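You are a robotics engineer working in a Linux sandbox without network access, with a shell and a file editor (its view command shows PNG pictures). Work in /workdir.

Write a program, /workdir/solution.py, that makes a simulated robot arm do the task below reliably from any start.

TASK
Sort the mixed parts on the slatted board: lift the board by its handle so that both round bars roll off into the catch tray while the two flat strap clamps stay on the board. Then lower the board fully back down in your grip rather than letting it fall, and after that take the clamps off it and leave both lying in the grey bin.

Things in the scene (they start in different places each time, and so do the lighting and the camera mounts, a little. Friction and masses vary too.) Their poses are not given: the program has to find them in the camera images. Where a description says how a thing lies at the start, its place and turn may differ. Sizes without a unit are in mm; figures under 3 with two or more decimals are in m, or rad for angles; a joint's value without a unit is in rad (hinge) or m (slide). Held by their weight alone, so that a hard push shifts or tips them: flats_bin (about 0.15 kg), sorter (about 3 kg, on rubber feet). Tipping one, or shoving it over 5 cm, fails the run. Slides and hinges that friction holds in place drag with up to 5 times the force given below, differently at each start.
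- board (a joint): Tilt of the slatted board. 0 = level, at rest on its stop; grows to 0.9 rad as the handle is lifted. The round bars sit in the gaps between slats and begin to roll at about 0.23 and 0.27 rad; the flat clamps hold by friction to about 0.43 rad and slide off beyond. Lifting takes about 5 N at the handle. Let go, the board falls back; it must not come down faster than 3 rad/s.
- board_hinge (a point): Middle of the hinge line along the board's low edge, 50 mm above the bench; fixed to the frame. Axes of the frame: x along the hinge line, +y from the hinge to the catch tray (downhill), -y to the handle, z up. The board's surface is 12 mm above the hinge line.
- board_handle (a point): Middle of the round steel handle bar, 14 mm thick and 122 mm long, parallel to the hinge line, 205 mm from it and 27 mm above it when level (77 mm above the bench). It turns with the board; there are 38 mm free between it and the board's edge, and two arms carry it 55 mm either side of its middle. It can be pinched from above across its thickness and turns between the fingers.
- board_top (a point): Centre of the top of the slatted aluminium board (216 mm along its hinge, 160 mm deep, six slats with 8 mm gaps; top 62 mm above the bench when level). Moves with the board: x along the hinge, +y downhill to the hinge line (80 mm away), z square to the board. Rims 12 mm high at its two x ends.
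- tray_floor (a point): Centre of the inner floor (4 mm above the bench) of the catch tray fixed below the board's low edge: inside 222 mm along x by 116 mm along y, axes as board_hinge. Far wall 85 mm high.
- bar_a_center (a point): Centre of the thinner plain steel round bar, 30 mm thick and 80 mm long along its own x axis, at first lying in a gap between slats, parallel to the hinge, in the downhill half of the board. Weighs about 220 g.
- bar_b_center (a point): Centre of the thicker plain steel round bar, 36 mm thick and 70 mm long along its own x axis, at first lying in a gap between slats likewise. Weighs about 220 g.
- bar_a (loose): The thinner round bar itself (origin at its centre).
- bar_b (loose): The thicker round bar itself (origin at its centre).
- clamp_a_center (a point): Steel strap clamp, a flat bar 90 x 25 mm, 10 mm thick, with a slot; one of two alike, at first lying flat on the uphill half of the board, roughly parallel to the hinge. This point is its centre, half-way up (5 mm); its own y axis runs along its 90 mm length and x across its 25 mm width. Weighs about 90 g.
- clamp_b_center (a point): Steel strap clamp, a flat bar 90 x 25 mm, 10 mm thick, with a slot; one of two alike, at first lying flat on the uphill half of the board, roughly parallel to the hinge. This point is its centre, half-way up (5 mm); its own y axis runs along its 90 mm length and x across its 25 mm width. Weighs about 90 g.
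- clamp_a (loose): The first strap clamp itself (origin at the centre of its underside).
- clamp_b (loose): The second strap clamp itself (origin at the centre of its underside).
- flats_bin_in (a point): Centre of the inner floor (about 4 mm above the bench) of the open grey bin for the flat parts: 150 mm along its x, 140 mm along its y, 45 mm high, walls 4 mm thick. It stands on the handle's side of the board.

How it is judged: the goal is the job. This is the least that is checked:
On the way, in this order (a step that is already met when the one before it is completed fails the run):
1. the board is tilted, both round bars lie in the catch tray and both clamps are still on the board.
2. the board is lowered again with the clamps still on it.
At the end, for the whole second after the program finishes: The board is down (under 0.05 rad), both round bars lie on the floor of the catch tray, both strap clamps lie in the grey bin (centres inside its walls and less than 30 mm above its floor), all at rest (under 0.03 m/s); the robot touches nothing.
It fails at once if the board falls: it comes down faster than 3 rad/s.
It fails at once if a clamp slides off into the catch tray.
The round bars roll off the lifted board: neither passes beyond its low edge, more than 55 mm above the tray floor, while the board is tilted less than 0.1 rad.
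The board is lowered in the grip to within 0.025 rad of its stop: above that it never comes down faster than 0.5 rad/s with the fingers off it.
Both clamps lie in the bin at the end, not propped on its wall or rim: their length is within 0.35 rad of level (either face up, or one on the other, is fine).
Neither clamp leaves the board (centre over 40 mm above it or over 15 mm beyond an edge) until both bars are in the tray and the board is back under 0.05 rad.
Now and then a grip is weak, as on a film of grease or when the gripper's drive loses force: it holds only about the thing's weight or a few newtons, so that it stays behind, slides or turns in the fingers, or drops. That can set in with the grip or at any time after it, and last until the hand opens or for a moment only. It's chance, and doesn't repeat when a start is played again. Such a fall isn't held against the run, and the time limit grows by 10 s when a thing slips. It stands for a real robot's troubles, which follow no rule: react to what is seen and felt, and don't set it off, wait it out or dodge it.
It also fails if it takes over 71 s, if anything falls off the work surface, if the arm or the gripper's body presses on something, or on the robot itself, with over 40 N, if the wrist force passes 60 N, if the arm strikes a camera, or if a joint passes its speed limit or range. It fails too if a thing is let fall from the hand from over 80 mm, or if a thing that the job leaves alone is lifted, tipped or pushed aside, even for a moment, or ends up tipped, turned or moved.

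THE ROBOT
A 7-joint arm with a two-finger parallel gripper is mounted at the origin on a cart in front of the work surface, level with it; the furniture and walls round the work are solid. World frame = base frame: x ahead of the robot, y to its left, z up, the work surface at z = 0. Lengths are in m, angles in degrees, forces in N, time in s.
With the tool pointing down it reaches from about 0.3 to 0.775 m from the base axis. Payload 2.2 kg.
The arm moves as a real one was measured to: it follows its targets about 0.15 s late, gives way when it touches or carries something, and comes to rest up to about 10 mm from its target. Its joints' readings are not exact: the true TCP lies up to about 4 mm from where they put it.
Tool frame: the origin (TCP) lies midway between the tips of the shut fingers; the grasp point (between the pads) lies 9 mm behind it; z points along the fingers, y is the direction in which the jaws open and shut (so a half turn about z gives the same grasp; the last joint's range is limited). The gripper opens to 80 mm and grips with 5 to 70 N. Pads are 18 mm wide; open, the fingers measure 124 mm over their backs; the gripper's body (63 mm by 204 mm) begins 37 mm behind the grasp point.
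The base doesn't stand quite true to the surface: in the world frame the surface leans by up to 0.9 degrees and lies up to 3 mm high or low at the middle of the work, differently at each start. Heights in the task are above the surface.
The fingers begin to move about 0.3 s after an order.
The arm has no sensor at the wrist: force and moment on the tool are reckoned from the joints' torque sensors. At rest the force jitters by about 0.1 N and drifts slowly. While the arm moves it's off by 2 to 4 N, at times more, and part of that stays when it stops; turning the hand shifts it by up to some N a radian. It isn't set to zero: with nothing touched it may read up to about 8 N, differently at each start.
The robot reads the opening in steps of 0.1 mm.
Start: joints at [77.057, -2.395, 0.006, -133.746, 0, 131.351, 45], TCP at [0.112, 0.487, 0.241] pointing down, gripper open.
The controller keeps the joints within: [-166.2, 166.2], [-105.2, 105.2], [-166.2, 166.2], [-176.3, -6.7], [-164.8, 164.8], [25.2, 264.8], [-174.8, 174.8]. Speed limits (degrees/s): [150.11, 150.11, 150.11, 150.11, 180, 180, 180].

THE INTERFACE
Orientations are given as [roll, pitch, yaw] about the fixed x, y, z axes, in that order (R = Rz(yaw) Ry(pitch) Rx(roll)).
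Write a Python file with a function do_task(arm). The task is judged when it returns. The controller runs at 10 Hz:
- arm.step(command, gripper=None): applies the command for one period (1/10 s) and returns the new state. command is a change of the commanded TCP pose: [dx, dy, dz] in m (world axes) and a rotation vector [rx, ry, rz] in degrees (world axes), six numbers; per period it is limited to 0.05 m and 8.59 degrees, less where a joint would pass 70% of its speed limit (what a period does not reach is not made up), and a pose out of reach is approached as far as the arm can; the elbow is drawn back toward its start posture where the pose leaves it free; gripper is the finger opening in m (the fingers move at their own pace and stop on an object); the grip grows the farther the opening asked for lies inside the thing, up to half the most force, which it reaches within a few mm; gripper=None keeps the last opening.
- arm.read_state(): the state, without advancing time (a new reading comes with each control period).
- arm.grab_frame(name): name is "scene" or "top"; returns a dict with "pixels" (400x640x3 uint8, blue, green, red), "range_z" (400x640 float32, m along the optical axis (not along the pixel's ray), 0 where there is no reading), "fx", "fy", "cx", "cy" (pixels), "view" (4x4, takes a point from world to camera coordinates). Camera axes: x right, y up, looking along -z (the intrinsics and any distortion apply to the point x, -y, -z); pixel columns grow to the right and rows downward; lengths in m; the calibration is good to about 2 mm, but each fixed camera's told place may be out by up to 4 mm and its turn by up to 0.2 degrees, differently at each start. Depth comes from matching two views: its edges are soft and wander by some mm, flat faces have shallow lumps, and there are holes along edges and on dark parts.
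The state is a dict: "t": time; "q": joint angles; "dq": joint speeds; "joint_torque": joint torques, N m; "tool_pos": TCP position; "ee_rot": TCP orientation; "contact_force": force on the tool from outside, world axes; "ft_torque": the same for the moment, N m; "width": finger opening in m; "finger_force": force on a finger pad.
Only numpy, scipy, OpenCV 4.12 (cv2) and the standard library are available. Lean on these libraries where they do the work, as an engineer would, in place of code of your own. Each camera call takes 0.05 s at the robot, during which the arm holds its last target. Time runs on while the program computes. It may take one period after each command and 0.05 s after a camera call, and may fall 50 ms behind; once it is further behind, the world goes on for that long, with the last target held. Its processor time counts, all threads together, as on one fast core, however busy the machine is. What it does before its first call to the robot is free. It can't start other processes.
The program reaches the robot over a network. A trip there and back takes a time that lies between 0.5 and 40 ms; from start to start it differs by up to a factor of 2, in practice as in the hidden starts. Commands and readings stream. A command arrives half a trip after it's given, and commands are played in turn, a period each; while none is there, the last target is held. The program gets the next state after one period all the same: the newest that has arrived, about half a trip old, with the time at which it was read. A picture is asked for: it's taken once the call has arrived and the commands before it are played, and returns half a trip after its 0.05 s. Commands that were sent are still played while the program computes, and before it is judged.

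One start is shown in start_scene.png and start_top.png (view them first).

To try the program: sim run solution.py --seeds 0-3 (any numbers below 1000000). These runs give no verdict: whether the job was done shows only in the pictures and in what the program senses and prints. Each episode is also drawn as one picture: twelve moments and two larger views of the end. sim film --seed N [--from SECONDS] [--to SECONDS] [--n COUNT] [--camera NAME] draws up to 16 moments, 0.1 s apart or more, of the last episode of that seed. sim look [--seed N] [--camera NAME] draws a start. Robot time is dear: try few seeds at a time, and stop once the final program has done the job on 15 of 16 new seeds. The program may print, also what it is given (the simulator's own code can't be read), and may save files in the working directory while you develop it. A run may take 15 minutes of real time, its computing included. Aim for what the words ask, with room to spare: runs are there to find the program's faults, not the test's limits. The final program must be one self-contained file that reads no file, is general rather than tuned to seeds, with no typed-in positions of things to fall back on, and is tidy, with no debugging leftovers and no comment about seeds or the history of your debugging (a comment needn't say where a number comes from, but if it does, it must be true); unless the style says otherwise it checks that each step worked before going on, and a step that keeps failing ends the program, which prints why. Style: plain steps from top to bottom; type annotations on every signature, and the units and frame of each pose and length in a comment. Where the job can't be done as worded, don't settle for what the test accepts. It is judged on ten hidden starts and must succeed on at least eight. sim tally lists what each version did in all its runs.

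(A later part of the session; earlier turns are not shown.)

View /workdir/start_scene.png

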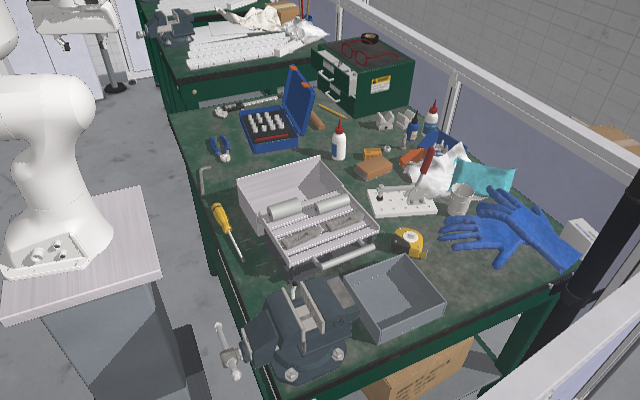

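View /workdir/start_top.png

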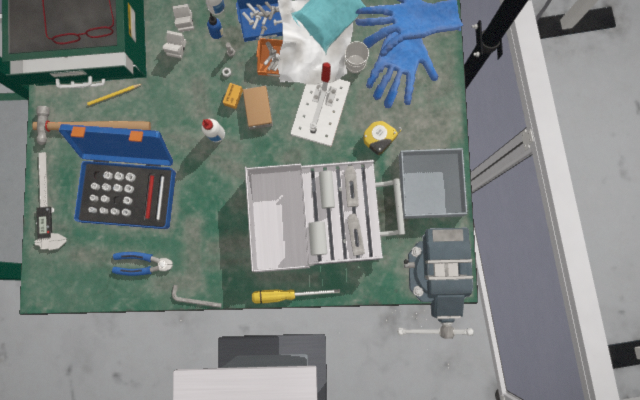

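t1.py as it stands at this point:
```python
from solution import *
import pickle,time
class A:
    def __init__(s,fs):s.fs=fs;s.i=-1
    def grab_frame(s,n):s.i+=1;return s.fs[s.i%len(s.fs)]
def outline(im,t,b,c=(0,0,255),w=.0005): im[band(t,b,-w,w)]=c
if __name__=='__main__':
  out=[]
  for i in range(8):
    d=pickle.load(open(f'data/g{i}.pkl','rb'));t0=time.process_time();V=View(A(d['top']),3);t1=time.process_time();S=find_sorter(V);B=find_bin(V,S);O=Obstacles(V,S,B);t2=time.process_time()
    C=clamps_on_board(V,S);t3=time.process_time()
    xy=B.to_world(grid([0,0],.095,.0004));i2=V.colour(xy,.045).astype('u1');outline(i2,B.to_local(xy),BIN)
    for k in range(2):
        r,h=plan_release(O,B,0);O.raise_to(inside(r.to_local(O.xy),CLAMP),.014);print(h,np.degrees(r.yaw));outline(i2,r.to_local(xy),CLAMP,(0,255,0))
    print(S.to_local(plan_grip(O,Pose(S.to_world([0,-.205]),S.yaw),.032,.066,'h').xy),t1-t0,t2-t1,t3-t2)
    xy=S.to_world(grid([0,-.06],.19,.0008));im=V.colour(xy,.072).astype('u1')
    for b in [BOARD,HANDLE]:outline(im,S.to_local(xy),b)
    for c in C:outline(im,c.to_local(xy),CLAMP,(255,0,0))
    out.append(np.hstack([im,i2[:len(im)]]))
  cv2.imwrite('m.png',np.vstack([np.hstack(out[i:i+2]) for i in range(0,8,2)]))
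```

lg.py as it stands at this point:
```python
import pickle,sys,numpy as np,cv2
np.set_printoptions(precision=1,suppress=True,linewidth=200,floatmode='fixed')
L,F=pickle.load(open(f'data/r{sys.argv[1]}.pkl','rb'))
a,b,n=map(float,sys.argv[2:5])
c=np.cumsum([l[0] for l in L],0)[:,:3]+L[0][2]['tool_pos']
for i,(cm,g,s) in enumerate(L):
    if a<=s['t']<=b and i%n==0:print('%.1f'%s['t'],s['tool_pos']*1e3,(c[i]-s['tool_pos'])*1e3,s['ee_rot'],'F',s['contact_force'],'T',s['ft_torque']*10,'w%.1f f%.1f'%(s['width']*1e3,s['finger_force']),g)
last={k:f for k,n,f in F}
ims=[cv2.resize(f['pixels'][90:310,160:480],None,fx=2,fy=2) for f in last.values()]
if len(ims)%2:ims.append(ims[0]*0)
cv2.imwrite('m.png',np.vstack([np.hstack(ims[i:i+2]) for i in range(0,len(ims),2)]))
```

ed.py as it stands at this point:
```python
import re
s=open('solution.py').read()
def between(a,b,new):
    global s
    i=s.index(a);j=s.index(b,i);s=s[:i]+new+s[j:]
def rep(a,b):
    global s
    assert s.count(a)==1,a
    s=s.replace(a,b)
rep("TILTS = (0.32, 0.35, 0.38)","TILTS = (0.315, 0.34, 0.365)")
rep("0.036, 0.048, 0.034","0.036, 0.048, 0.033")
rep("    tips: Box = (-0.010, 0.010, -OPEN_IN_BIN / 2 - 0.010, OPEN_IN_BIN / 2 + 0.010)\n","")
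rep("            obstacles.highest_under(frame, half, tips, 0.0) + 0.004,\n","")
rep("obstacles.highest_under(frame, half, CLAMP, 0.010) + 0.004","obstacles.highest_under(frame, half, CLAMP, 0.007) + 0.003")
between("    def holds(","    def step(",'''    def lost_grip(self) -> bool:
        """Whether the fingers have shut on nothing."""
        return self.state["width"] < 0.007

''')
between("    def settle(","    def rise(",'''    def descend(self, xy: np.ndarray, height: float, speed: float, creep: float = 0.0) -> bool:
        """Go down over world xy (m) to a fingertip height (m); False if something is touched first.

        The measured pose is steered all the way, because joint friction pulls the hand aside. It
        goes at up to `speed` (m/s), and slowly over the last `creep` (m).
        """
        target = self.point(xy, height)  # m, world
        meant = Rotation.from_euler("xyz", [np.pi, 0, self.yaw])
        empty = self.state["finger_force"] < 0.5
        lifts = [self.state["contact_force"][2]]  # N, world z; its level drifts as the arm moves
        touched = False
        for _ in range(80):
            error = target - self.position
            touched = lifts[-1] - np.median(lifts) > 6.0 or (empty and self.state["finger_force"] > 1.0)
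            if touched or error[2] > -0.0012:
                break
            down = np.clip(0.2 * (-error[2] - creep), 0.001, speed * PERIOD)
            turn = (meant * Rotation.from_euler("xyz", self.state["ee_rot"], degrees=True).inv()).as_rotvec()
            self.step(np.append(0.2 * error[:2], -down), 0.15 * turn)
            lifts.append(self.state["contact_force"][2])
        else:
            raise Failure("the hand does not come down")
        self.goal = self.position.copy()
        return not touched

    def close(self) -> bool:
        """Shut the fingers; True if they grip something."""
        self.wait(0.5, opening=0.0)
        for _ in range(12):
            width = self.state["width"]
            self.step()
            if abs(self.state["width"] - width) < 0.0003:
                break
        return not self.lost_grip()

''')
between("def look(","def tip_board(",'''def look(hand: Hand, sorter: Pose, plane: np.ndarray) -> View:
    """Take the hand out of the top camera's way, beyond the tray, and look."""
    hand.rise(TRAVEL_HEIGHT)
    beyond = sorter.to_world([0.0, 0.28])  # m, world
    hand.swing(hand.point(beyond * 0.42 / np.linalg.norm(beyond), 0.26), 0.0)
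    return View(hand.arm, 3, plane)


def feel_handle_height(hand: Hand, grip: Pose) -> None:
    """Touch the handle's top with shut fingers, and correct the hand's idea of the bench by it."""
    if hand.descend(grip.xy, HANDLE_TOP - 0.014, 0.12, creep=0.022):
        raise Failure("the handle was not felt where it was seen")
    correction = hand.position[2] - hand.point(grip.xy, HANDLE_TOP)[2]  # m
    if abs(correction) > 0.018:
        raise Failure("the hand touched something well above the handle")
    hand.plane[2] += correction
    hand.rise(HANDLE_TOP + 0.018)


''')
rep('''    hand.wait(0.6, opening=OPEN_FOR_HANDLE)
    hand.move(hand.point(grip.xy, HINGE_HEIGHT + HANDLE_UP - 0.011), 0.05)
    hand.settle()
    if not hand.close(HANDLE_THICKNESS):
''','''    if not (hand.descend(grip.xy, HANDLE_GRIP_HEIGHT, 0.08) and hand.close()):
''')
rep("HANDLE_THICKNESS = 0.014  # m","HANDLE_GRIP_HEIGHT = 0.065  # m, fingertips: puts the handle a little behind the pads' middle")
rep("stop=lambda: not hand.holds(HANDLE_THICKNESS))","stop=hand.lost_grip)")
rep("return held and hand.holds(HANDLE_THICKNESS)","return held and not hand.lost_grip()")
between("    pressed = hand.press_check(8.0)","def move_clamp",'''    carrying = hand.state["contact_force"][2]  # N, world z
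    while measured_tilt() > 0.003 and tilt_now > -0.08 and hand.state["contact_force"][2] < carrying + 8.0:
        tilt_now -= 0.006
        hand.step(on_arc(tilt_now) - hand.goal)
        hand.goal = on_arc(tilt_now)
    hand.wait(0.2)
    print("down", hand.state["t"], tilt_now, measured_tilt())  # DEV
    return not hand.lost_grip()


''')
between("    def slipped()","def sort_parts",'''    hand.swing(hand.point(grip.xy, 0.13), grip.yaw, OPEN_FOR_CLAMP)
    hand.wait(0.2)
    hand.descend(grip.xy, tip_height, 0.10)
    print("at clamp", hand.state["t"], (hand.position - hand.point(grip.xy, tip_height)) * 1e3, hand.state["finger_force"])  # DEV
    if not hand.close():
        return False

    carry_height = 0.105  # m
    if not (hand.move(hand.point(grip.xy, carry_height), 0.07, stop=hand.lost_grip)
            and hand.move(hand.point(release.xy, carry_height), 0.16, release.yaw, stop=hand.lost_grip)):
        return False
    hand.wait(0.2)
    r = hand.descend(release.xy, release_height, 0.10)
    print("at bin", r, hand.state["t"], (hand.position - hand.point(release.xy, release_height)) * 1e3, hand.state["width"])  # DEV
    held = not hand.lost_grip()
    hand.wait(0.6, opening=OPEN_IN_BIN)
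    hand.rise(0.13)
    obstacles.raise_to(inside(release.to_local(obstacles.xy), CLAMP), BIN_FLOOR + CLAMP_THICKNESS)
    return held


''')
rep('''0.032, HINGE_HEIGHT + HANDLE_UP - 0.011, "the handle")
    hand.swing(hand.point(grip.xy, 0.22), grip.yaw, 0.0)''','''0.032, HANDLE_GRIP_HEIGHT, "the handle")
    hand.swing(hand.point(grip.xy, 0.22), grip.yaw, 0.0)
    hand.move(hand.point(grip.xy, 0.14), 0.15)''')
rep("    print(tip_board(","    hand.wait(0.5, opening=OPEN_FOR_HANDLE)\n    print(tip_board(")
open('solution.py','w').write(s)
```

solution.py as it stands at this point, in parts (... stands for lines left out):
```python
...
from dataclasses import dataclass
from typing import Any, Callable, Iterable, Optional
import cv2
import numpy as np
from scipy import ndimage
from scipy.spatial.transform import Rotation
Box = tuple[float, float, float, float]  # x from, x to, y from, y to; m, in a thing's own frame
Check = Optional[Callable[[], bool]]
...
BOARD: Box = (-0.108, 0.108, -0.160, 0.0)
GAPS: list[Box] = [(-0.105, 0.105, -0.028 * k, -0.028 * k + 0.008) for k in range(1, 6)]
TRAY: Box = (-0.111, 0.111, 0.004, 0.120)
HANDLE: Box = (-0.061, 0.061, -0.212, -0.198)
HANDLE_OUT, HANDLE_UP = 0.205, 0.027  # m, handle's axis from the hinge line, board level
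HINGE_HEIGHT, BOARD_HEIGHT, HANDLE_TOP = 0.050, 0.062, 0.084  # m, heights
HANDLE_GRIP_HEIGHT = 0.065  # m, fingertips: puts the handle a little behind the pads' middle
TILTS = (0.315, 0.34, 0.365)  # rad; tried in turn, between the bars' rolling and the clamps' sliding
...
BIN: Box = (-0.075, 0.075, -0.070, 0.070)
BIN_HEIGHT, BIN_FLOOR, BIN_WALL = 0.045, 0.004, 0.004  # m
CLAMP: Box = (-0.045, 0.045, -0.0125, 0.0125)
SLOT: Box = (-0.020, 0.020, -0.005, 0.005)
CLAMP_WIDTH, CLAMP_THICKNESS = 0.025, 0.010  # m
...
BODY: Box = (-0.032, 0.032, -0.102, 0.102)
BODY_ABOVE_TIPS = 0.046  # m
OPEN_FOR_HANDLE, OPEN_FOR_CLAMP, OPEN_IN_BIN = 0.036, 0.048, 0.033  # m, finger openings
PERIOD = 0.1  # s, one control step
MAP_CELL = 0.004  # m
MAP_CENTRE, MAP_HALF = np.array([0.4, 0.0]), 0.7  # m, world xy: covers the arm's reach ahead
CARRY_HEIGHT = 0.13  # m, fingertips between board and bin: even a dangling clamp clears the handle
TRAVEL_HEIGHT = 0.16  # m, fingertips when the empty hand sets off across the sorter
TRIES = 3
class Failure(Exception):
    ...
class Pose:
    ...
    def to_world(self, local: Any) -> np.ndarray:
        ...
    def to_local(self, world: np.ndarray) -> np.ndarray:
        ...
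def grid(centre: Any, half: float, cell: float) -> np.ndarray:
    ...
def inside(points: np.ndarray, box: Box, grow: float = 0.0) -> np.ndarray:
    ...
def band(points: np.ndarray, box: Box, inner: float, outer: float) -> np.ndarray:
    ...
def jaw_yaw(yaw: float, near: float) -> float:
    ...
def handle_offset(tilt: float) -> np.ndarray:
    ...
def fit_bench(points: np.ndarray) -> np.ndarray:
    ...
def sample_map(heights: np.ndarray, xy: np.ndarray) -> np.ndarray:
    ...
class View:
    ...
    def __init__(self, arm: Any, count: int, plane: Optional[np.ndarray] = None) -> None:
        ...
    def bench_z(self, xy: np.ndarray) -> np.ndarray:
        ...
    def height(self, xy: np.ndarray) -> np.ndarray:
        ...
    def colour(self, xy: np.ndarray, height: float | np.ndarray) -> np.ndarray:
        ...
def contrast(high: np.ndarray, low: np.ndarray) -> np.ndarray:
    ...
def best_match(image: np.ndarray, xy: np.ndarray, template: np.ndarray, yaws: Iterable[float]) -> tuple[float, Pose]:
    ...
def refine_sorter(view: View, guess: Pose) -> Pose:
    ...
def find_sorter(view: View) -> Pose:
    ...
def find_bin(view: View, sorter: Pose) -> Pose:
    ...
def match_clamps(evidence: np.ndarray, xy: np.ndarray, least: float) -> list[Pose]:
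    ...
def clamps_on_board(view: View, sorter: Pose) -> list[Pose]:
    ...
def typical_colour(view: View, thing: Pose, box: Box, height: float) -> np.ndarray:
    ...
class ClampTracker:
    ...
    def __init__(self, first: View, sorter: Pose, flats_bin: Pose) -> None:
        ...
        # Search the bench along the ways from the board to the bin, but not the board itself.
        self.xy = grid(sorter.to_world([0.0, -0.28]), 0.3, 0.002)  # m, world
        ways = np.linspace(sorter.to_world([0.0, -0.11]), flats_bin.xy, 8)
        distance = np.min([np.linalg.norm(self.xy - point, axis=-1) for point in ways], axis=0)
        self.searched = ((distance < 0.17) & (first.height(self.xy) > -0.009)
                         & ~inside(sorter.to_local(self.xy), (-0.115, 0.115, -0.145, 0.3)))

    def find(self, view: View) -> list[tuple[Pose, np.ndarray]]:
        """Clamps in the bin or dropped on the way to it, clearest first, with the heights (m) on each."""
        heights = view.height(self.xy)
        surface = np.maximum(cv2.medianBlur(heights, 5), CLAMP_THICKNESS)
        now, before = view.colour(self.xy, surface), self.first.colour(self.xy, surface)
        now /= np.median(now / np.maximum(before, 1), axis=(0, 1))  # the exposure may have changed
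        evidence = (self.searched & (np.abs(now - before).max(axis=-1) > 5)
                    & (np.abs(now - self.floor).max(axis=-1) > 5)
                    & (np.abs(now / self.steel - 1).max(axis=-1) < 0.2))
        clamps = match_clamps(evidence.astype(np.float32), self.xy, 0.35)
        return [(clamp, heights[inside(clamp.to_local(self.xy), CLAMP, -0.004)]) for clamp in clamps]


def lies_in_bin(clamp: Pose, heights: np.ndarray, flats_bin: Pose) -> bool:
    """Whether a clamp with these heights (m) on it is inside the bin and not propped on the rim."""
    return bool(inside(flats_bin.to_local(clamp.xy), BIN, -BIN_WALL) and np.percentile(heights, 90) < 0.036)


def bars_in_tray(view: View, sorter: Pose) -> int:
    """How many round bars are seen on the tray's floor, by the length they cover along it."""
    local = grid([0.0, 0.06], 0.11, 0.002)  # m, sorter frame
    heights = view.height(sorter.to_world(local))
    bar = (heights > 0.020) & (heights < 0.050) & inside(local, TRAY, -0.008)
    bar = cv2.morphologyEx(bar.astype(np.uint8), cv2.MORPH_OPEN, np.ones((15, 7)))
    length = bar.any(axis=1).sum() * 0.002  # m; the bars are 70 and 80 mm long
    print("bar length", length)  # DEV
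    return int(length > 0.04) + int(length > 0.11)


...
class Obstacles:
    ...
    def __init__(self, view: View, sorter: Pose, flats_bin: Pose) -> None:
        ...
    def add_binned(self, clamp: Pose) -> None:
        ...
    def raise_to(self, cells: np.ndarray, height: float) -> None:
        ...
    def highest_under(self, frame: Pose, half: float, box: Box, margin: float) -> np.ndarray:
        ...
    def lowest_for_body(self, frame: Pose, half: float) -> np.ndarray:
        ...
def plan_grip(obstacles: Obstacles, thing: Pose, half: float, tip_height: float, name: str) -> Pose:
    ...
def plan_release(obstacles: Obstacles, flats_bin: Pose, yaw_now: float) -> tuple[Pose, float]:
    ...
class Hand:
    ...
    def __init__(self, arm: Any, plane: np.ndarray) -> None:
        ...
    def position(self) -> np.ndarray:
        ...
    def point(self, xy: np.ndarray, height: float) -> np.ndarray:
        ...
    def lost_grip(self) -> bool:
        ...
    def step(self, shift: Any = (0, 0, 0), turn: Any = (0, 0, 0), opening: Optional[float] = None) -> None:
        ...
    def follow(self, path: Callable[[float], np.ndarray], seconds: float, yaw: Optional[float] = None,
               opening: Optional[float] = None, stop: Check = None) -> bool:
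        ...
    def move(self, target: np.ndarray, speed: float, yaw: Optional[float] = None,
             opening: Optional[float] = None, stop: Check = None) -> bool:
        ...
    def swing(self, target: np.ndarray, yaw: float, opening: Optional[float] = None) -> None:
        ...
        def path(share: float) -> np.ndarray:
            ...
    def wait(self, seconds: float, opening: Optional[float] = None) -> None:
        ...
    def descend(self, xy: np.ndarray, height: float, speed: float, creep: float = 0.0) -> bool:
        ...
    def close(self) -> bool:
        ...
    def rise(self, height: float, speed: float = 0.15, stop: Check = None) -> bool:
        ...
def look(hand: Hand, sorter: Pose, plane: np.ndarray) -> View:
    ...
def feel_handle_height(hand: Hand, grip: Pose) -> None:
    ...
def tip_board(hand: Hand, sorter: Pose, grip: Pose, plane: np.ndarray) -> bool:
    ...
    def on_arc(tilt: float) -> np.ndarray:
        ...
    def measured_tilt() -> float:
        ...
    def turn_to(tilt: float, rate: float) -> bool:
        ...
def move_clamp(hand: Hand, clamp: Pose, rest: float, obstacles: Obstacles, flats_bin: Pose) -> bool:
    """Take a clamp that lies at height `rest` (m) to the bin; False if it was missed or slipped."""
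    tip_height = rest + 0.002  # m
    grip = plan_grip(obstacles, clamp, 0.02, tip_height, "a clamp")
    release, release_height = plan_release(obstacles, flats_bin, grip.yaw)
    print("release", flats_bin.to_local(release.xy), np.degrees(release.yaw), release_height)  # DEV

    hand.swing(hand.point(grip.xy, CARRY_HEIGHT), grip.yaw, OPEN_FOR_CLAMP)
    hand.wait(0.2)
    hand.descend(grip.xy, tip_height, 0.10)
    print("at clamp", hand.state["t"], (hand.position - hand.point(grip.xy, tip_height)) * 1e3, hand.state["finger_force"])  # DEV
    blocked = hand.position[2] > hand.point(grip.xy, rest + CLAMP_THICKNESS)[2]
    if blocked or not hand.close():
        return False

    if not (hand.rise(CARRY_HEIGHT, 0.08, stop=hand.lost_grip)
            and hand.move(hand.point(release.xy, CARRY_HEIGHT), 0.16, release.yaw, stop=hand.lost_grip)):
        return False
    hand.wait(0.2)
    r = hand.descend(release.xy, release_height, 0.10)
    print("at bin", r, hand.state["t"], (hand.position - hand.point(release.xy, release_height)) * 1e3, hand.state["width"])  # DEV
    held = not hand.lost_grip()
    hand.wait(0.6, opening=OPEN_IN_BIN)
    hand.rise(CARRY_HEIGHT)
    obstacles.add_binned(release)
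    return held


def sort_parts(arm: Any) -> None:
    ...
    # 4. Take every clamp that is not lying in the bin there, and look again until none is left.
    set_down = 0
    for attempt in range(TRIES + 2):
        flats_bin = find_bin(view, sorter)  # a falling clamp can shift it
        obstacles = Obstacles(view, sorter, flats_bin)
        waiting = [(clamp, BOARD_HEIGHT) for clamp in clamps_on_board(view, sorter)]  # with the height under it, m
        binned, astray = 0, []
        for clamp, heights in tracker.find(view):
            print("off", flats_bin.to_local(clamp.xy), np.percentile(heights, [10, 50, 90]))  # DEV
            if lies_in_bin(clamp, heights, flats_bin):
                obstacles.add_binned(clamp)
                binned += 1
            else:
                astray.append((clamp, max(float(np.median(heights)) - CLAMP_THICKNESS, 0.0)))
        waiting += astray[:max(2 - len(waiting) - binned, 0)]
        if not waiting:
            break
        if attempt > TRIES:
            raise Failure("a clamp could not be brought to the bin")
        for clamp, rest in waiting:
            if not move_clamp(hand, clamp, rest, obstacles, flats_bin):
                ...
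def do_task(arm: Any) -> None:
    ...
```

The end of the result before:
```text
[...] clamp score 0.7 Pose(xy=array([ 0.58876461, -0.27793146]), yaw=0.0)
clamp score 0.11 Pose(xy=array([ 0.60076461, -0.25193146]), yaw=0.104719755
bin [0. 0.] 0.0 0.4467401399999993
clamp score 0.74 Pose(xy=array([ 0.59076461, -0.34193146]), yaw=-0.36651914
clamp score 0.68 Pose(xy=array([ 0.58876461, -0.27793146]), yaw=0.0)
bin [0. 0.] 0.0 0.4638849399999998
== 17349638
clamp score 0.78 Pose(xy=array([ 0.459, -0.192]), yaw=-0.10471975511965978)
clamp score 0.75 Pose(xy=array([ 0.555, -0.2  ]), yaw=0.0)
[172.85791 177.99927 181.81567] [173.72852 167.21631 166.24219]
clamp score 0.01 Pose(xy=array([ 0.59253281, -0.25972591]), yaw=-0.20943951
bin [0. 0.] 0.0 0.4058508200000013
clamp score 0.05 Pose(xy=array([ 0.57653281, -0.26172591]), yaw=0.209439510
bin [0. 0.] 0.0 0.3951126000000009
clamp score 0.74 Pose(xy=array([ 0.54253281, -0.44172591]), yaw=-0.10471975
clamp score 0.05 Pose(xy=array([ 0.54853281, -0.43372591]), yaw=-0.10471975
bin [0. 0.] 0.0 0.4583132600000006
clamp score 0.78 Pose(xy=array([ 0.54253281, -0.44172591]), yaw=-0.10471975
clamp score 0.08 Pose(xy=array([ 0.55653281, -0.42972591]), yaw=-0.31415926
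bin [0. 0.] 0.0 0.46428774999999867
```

```bash
cd /workdir; cat >> inj.txt <<'E'
def after(s,c,n):
    s.cnt+=bool(c);return s.cnt>n
E
mk(){ (cat solution.py wrap.txt inj.txt; echo "COND=lambda s,st: $2") > $1; }
mk iA.py "after(s,st['width']<.016 and st['tool_pos'][2]>.11,32)"
mk iB.py "after(s,st['width']>.02 and st['tool_pos'][2]>.12,3)"
mk iC.py "after(s,st['width']>.02 and st['tool_pos'][2]>.12,5)"
(sim run iA.py --seeds 8; sim run iB.py --seeds 2,9; sim run iC.py --seeds 1,10) | grep -v -e 'tilt ' -e 'score 0.[01]' -e release -e 'bar len' | cut -c1-170
```

```text
seed 8: ran (44.75 s, 0.62 s of it while the program computed)
  peaks (forces smoothed over 0.04 s; joint_speed as a share of its limit): {'wrist_N': 9.65, 'joint_speed': 0.39}
  printed:
    clamp score 0.78 Pose(xy=array([ 0.43897246, -0.21169558]), yaw=0.0)
    clamp score 0.55 Pose(xy=array([ 0.54297246, -0.20769558]), yaw=0.20943951023931956)
    down 17.95 -0.011999999999999992 -0.0003125887009347017
    clamp score 0.81 Pose(xy=array([ 0.43897246, -0.21169558]), yaw=0.0)
    clamp score 0.53 Pose(xy=array([ 0.54497246, -0.20569558]), yaw=0.20943951023931956)
    at clamp 24.425 [0.13864185 0.00293716 0.84153844] 0.0
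    at bin True 29.725 [ 1.41689495 -1.30027035  0.9761536 ] 0.024797
    at clamp 33.625 [-0.18169981 -0.05202185  0.52712611] 0.0
    at bin True 38.625 [ 1.60557331 -1.10441022  0.94116722] 0.024797
    clamp score 0.65 Pose(xy=array([ 0.57692375, -0.43320839]), yaw=0.15707963267948966)
    off [ 0.00609294 -0.00759937] [0.0126851  0.0176453  0.02150687]
    Done: both bars are in the tray, the board is down and both clamps are in the bin.
    log 17538434 t 43.4417
seed 8 drawn, picture: /workdir/pics/film_19_8.png
1 run
seed 2: ran (44.57 s, 0.82 s of it while the program computed)
  peaks (forces smoothed over 0.04 s; joint_speed as a share of its limit): {'wrist_N': 10.05, 'joint_speed': 0.32}
  printed:
    clamp score 0.63 Pose(xy=array([ 0.42002754, -0.13369558]), yaw=0.0)
    clamp score 0.49 Pose(xy=array([ 0.52602754, -0.14369558]), yaw=-0.15707963267948966)
    down 17.4583 -0.011999999999999992 -0.00048235684081177066
    clamp score 0.61 Pose(xy=array([ 0.41802754, -0.13169558]), yaw=0.0)
    clamp score 0.58 Pose(xy=array([ 0.52402754, -0.14169558]), yaw=-0.15707963267948966)
    at clamp 23.45 [ 0.40493909 -0.26445825  0.77993513] 0.0
    INJECT 25.45 [ 0.42286499 -0.13753073  0.12464538]
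    A clamp was missed or slipped.
    clamp score 0.57 Pose(xy=array([ 0.52402754, -0.14369558]), yaw=-0.15707963267948966)
    clamp score 0.23 Pose(xy=array([ 0.46085839, -0.21477482]), yaw=0.20943951023931956)
    at clamp 33.1333 [ 0.8191285  -0.08722114  1.03210192] 0.0
    at bin True 38.3333 [ 1.5571914  -1.04413604  0.9350651 ] 0.024659999999999998
    clamp score 0.76 Pose(xy=array([ 0.58285839, -0.37677482]), yaw=-0.10471975511965978)
    clamp score 0.22 Pose(xy=array([ 0.45885839, -0.21477482]), yaw=0.20943951023931956)
    off [-0.00038659  0.00288331] [0.00808395 0.01153217 0.01360312]
    Stopped: no clamp is seen outside the bin, but both could not be confirmed in it.
    log 16488901 t 43.2583
seed 9: ran (48.13 s, 0.83 s of it while the program computed)
  peaks (forces smoothed over 0.04 s; joint_speed as a share of its limit): {'wrist_N': 9.4, 'joint_speed': 0.3}
  printed:
    clamp score 0.82 Pose(xy=array([ 0.45497246, -0.11469558]), yaw=0.0)
    clamp score 0.66 Pose(xy=array([ 0.56097246, -0.11669558]), yaw=0.0)
    down 17.625 -0.011999999999999992 -0.0003264368424079067
    clamp score 0.81 Pose(xy=array([ 0.45497246, -0.11469558]), yaw=0.0)
    clamp score 0.7 Pose(xy=array([ 0.55897246, -0.11669558]), yaw=0.0)
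    at clamp 23.8083 [ 0.13726203 -0.00607152  0.69338725] 0.0
    A clamp was missed or slipped.
    clamp score 0.82 Pose(xy=array([ 0.45497246, -0.11469558]), yaw=0.0)
    clamp score 0.72 Pose(xy=array([ 0.55897246, -0.11669558]), yaw=0.0)
    at clamp 30.1833 [ 0.66718515 -0.15533461  1.09836634] 0.0
    INJECT 32.1833 [ 0.4580306  -0.12154954  0.12324346]
    A clamp was missed or slipped.
    clamp score 0.73 Pose(xy=array([ 0.55897246, -0.11669558]), yaw=0.0)
    clamp score 0.55 Pose(xy=array([ 0.53118217, -0.17632254]), yaw=0.0)
    off [0.03817338 0.22411973] [0.0056078  0.01703001 0.04219344]
    at clamp 39.8167 [ 0.90089953 -0.09000223  1.12006399] 0.0
    at bin True 45.3167 [ 1.80092188 -0.69613789  0.9097232 ] 0.024659999999999998
    Stopped: there is no room for the hand at a clamp.
    log 16991006 t 46.8167
seed 2 drawn, picture: /workdir/pics/film_21_2.png
seed 9 drawn, picture: /workdir/pics/film_21_9.png
2 run
seed 1: ran (42.84 s, 0.64 s of it while the program computed)
  peaks (forces smoothed over 0.04 s; joint_speed as a share of its limit): {'wrist_N': 9.46, 'joint_speed': 0.31}
  printed:
    clamp score 0.81 Pose(xy=array([ 0.53397246, -0.16169558]), yaw=0.20943951023931956)
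    clamp score 0.6 Pose(xy=array([ 0.43597246, -0.17369558]), yaw=0.0)
    down 17.9917 -0.011999999999999992 -0.0003922847299774046
    clamp score 0.79 Pose(xy=array([ 0.53397246, -0.16169558]), yaw=0.15707963267948966)
    clamp score 0.57 Pose(xy=array([ 0.43597246, -0.17169558]), yaw=0.0)
    at clamp 24.6833 [0.07200804 0.08622958 0.46522331] 0.0
    INJECT 26.8833 [ 0.5362943  -0.20262046  0.1297024 ]
    A clamp was missed or slipped.
    clamp score 0.57 Pose(xy=array([ 0.43597246, -0.17369558]), yaw=0.0)
    clamp score 0.8 Pose(xy=array([ 0.54687815, -0.31859995]), yaw=0.05235987755982989)
    off [-0.00098833  0.09483667] [0.00250036 0.00593034 0.0114071 ]
    at clamp 34.625 [ 0.7605278  -0.23843305  1.0044682 ] 0.0
    at bin True 40.025 [ 1.55616993 -1.0927121   0.97730775] 0.024659999999999998
    Stopped: there is no room for the hand at a clamp.
    log 17798029 t 41.525
seed 10: ran (41.68 s, 0.68 s of it while the program computed)
  peaks (forces smoothed over 0.04 s; joint_speed as a share of its limit): {'wrist_N': 9.53, 'joint_speed': 0.3}
  printed:
    clamp score 0.7 Pose(xy=array([ 0.53002754, -0.16269558]), yaw=-0.15707963267948966)
    clamp score 0.66 Pose(xy=array([ 0.42602754, -0.14469558]), yaw=-0.20943951023931956)
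    down 18.225 -0.011999999999999992 -0.00055071727390546
    clamp score 0.73 Pose(xy=array([ 0.42602754, -0.14469558]), yaw=-0.20943951023931956)
    clamp score 0.67 Pose(xy=array([ 0.53002754, -0.16269558]), yaw=-0.15707963267948966)
    at clamp 24.2 [-0.08972859 -0.12518195  0.91633894] 0.0
    INJECT 26.4 [ 0.44488484 -0.17562492  0.13568501]
    A clamp was missed or slipped.
    clamp score 0.73 Pose(xy=array([ 0.53202754, -0.16469558]), yaw=-0.15707963267948966)
    clamp score 0.71 Pose(xy=array([ 0.49259639, -0.29393452]), yaw=0.7853981633974483)
    off [-0.06825288  0.05812392] [0.02632214 0.04147822 0.05681442]
    at clamp 33.9583 [0.57493947 0.08595888 0.3543398 ] 0.0
    at bin True 38.8583 [ 1.86823557 -0.57417434  0.83269655] 0.024659999999999998
    Stopped: there is no room for the hand at a clamp.
    log 18713232 t 40.3583
seed 1 drawn, picture: /workdir/pics/film_23_1.png
seed 10 drawn, picture: /workdir/pics/film_23_10.png
2 run
```

```bash
cd /workdir; cat > t4.py <<'E'
from t1 import *
import sys
out=[]
for k in sys.argv[1:]:
    L,F=pickle.load(open(f'data/r{k}.pkl','rb'))
    G={}
    for n,c,f in F:G.setdefault(n,[]).append(f)
    G=list(G.values())
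    V=View(A(G[0]),4);S=find_sorter(V);W=View(A(G[-1]),3,V.plane)
    xy=grid(S.to_world([0,-.25]),.2,.0008)
    h=cv2.applyColorMap(np.clip((W.height(xy)+.01)/.11*255,0,255).astype('uint8'),cv2.COLORMAP_TURBO)
    out.append(np.vstack([W.colour(xy,.03).astype('u1'),h]))
cv2.imwrite('m2.png',np.hstack(out))
E
python3 t4.py 16488901 16991006 17798029 18713232;  python3 lg.py 16991006 24 25.5 1 | cut -c1-150
```

View /workdir/m2.png

```text
24.0 [ 455.1 -114.6   63.7] [ 5.7 -1.8 -2.8] [180.0  -0.1   0.0] F [-4.3 -4.2 -2.6] T [-0.2 -3.4  5.9] w48.0 f0.0 0.0
24.1 [ 455.2 -114.6   63.4] [ 5.6 -1.8 -2.5] [180.0  -0.1  -0.0] F [-4.3 -4.1 -3.0] T [-0.4 -3.6  5.7] w48.0 f0.0 0.0
24.2 [ 455.4 -114.6   63.4] [ 5.4 -1.8 -2.5] [-180.0   -0.1   -0.0] F [-4.6 -3.9 -3.0] T [-0.5 -3.8  5.7] w43.3 f0.0 0.0
24.3 [ 455.5 -114.5   63.5] [ 5.3 -1.8 -2.5] [-179.9   -0.2   -0.0] F [-4.4 -3.8 -2.7] T [-0.2 -3.5  5.5] w34.0 f0.0 0.0
24.4 [ 455.5 -114.4   63.5] [ 5.3 -2.0 -2.5] [-179.9   -0.2   -0.0] F [-4.1 -3.9 -2.6] T [-1.5 -3.2  5.4] w24.7 f35.0 None
24.5 [ 455.6 -114.4   63.5] [ 5.3 -2.0 -2.5] [-179.9   -0.2   -0.0] F [-4.5 -3.4 -2.1] T [-0.3 -2.8  5.2] w24.7 f35.0 None
24.6 [ 455.6 -114.4   63.5] [ 4.5 -1.8 -0.6] [-179.9   -0.2   -0.1] F [-4.1 -3.7 -2.6] T [-0.9 -3.4  5.2] w24.8 f14.7 None
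24.7 [ 455.6 -114.4   63.5] [ 2.3 -1.2  5.1] [-179.9   -0.2   -0.1] F [-4.2 -3.5 -2.5] T [-0.1 -2.9  5.3] w24.9 f2.0 None
24.8 [ 455.7 -114.4   63.6] [-1.3 -0.3 13.7] [-179.8   -0.2   -0.1] F [-4.4 -3.3 -2.7] T [-0.0 -3.0  5.3] w24.9 f1.9 None
24.9 [ 456.8 -114.5   65.4] [-3.8  0.1 22.5] [-179.9   -0.4   -0.1] F [-5.5 -2.7 -4.0] T [ 0.2 -3.4  5.5] w24.9 f1.9 None
25.0 [ 459.9 -115.0   71.9] [-6.9  0.6 27.3] [180.0  -1.2  -0.1] F [-5.1 -2.6 -4.9] T [-0.7 -5.0  5.5] w24.9 f1.9 None
25.1 [ 461.9 -115.3   82.5] [-8.8  0.9 27.4] [179.9  -1.7  -0.1] F [-6.0 -2.3 -3.1] T [-1.1 -3.8  5.8] w7.5 f0.0 None
25.2 [ 462.5 -115.2   95.3] [-9.5  0.8 23.3] [-180.0   -2.0   -0.1] F [-4.5 -2.1 -1.8] T [-0.3 -2.5  4.6] w1.0 f0.0 None
25.3 [ 462.2 -114.9  107.5] [-9.1  0.5 11.1] [-179.8   -2.1   -0.1] F [-4.5 -3.0 -2.6] T [-1.0 -3.3  5.1] w0.4 f0.0 0.033
25.4 [ 460.7 -114.4  115.5] [-7.6 -0.0  3.1] [-179.7   -2.1   -0.2] F [-4.8 -3.0 -1.6] T [-0.6 -3.1  5.2] w0.4 f0.0 0.033
```

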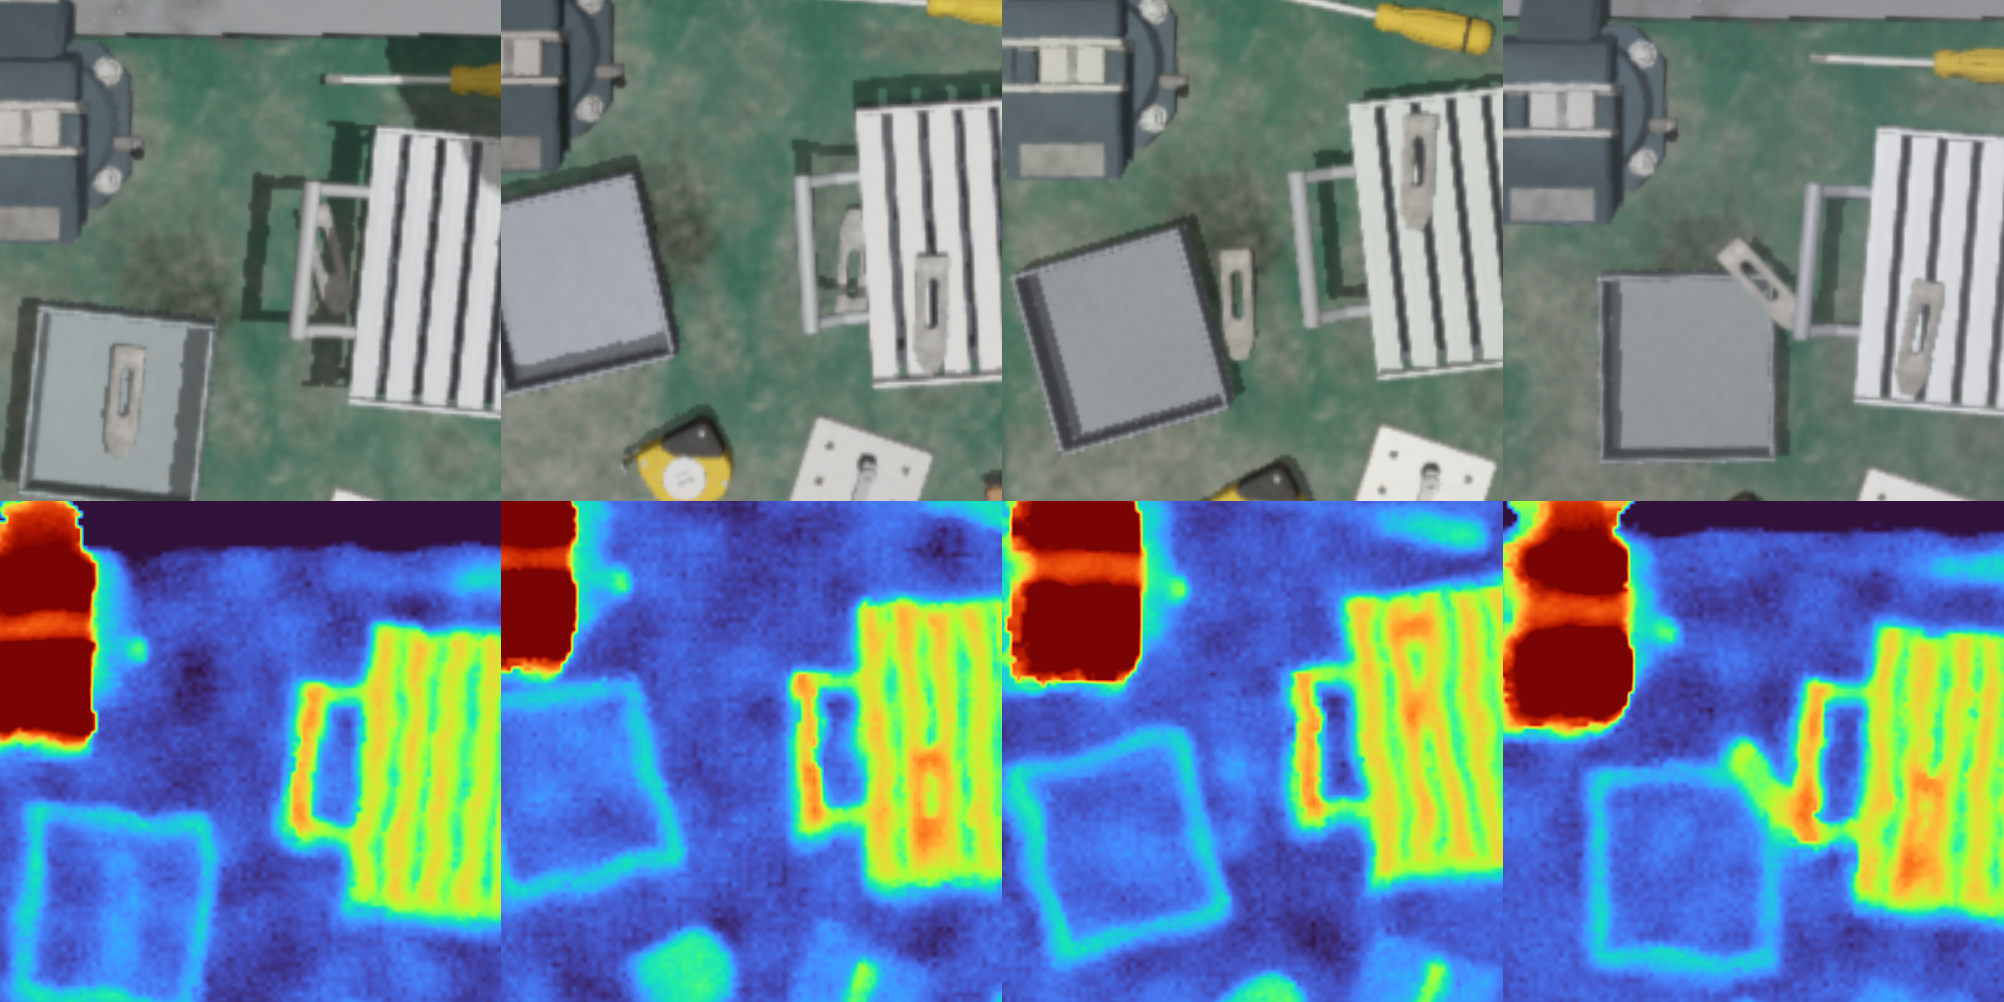

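```bash
cd /workdir; cat > ed4.py <<'E'
exec(open('ed.py').read().split('rep("TILTS')[0])
between("    def find(self","        heights = view.height(self.xy)",'''    def find(self, view: View) -> list[Pose]:
        """Clamps in the bin or dropped on the way to it, clearest first."""
''')
rep("""        heights = view.height(self.xy)
        surface = np.maximum(cv2.medianBlur(heights, 5), CLAMP_THICKNESS)""","""        surface = np.maximum(cv2.medianBlur(view.height(self.xy), 5), CLAMP_THICKNESS)  # m, heights""")
between("        clamps = match_clamps(evidence.astype","def bars_in_tray",'''        return match_clamps(evidence.astype(np.float32), self.xy, 0.35)


def top_height(view: View, clamp: Pose, half_length: float) -> float:
    """Height (m) of the high part of a clamp within half_length (m) of its centre."""
    local = grid([0.0, 0.0], half_length, 0.002)  # m, clamp frame
    return float(np.percentile(view.height(clamp.to_world(local))[inside(local, CLAMP, -0.004)], 90))


def lies_in_bin(view: View, clamp: Pose, flats_bin: Pose) -> bool:
    """Whether a clamp is inside the bin and not propped on its rim."""
    return bool(inside(flats_bin.to_local(clamp.xy), BIN, -BIN_WALL)) and top_height(view, clamp, 0.045) < 0.036


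''')
between("        for clamp, heights in tracker","        waiting += astray",'''        for clamp in tracker.find(view):
            print("off", flats_bin.to_local(clamp.xy), top_height(view, clamp, 0.045), top_height(view, clamp, 0.016))  # DEV
            if lies_in_bin(view, clamp, flats_bin):
                obstacles.add_binned(clamp)
                binned += 1
            else:
                astray.append((clamp, max(top_height(view, clamp, 0.016) - CLAMP_THICKNESS - 0.003, 0.0)))
''')
rep("""    if not (hand.rise(CARRY""","""    # Cross briskly: a clamp dropped by the handle would be out of the hand's reach.
    if not (hand.rise(CARRY""")
rep("CARRY_HEIGHT), 0.16, release.yaw","CARRY_HEIGHT), 0.27, release.yaw")
open('solution.py','w').write(s)
E
python3 ed4.py
mk(){ (cat solution.py wrap.txt inj.txt; echo "COND=lambda s,st: $2") > $1; }
mk iA.py "after(s,st['width']<.016 and st['tool_pos'][2]>.11,24)"
mk iC.py "after(s,st['width']>.02 and st['tool_pos'][2]>.12,3)"
(sim run iA.py --seeds 8;  sim run iC.py --seeds 10,11,12) | grep -v -e 'tilt ' -e 'score 0.[01]' -e release -e 'bar len' | cut -c1-170
```

```text
seed 8: ran (43.3 s, 0.57 s of it while the program computed)
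  peaks (forces smoothed over 0.04 s; joint_speed as a share of its limit): {'wrist_N': 17.81, 'joint_speed': 0.56}
  printed:
    clamp score 0.78 Pose(xy=array([ 0.43897246, -0.21169558]), yaw=0.0)
    clamp score 0.55 Pose(xy=array([ 0.54297246, -0.20769558]), yaw=0.20943951023931956)
    INJECT 14.6333 [ 0.50085852 -0.2904043   0.12964897]
    down 17.9333 -0.011999999999999992 0.06673359699454781
    clamp score 0.76 Pose(xy=array([ 0.43897246, -0.21169558]), yaw=0.0)
    clamp score 0.56 Pose(xy=array([ 0.54297246, -0.20769558]), yaw=0.20943951023931956)
    at clamp 24.4 [0.13887384 0.00501487 0.8395878 ] 0.0
    at bin True 29.0 [ 1.42512277 -1.29497137  0.97268853] 0.024659999999999998
    at clamp 32.8 [-0.150128    0.08558325  0.54374809] 0.0
    at bin True 37.2 [ 1.63723457 -1.08269743  0.932956  ] 0.024797
    clamp score 0.72 Pose(xy=array([ 0.57492375, -0.43120839]), yaw=0.20943951023931956)
    off [ 0.00359559 -0.0062715 ] 0.02222592569887638 0.015931596979498863
    Done: both bars are in the tray, the board is down and both clamps are in the bin.
    log 17538434 t 41.9917
seed 8 drawn, picture: /workdir/pics/film_24_8.png
1 run
seed 10: ran (47.07 s, 0.79 s of it while the program computed)
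  peaks (forces smoothed over 0.04 s; joint_speed as a share of its limit): {'wrist_N': 9.53, 'joint_speed': 0.48}
  printed:
    clamp score 0.7 Pose(xy=array([ 0.53002754, -0.16269558]), yaw=-0.15707963267948966)
    clamp score 0.66 Pose(xy=array([ 0.42602754, -0.14469558]), yaw=-0.20943951023931956)
    down 18.2083 -0.011999999999999992 -0.0005542457607558837
    clamp score 0.72 Pose(xy=array([ 0.53202754, -0.16469558]), yaw=-0.15707963267948966)
    clamp score 0.68 Pose(xy=array([ 0.42602754, -0.14469558]), yaw=-0.20943951023931956)
    at clamp 24.55 [ 0.54342851 -0.05979019  0.38018927] 0.0
    INJECT 26.55 [ 0.53359534 -0.19846268  0.13043884]
    at bin True 28.95 [ 1.83488352 -0.72528873  0.86589149] 0.000411
    A clamp was missed or slipped.
    clamp score 0.69 Pose(xy=array([ 0.42602754, -0.14469558]), yaw=-0.20943951023931956)
    clamp score 0.68 Pose(xy=array([ 0.54459639, -0.38793452]), yaw=-0.3665191429188092)
    off [-0.01725689 -0.03707611] 0.012341425754129887 0.01031497772783041
    at clamp 36.5583 [ 0.67274743 -0.29599635  0.83150267] 0.0
    at bin True 41.1583 [ 1.96327226 -0.52137985  0.8413699 ] 0.024659999999999998
    clamp score 0.75 Pose(xy=array([ 0.56459639, -0.34993452]), yaw=-0.3665191429188092)
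    clamp score 0.67 Pose(xy=array([ 0.54259639, -0.38793452]), yaw=-0.3665191429188092)
    off [0.00274311 0.00092389] 0.011582033708691597 0.009811198338866234
    off [-0.01925689 -0.03707611] 0.012991978786885738 0.01207678858190775
    Done: both bars are in the tray, the board is down and both clamps are in the bin.
    log 18713232 t 45.7583
seed 11: ran (1.8 s, 0.24 s of it while the program computed)
  peaks (forces smoothed over 0.04 s; joint_speed as a share of its limit): {'wrist_N': 0.04, 'joint_speed': 0.0}
  printed:
    clamp score 0.7 Pose(xy=array([ 0.40702754, -0.23769558]), yaw=-0.05235987755982989)
    clamp score 0.49 Pose(xy=array([ 0.50302754, -0.23969558]), yaw=0.05235987755982989)
    Stopped: there is no room for the hand at the handle.
    log 18293099 t 0.4917
seed 12: ran (43.52 s, 0.62 s of it while the program computed)
  peaks (forces smoothed over 0.04 s; joint_speed as a share of its limit): {'wrist_N': 10.32, 'joint_speed': 0.45}
  printed:
    clamp score 0.75 Pose(xy=array([ 0.53602754, -0.11069558]), yaw=0.0)
    clamp score 0.58 Pose(xy=array([ 0.43202754, -0.10069558]), yaw=-0.05235987755982989)
    down 17.0417 -0.011999999999999992 -0.00045455853619644215
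    clamp score 0.71 Pose(xy=array([ 0.53402754, -0.11069558]), yaw=0.0)
    clamp score 0.52 Pose(xy=array([ 0.43002754, -0.10069558]), yaw=-0.05235987755982989)
    at clamp 23.2917 [-0.00269994  0.0851362   0.40464822] 0.0
    INJECT 25.2917 [ 0.53335559 -0.13984457  0.12576402]
    at bin True 27.9917 [ 1.88211721 -0.62182843  0.90072671] 0.000411
    A clamp was missed or slipped.
    clamp score 0.56 Pose(xy=array([ 0.43002754, -0.10069558]), yaw=0.0)
    clamp score 0.79 Pose(xy=array([ 0.52007625, -0.25620839]), yaw=0.0)
    off [0.01118047 0.14002506] 0.011589483357965946 0.010285171680152416
    at clamp 35.9 [ 0.97314344 -0.40369873  0.54550563] 0.0
    at bin True 40.7 [ 1.7199226  -0.87103367  0.90469378] 0.024659999999999998
    Stopped: there is no room for the hand at a clamp.
    log 20054473 t 42.2
seed 10 drawn, picture: /workdir/pics/film_27_10.png
seed 12 drawn, picture: /workdir/pics/film_27_12.png
3 run
```

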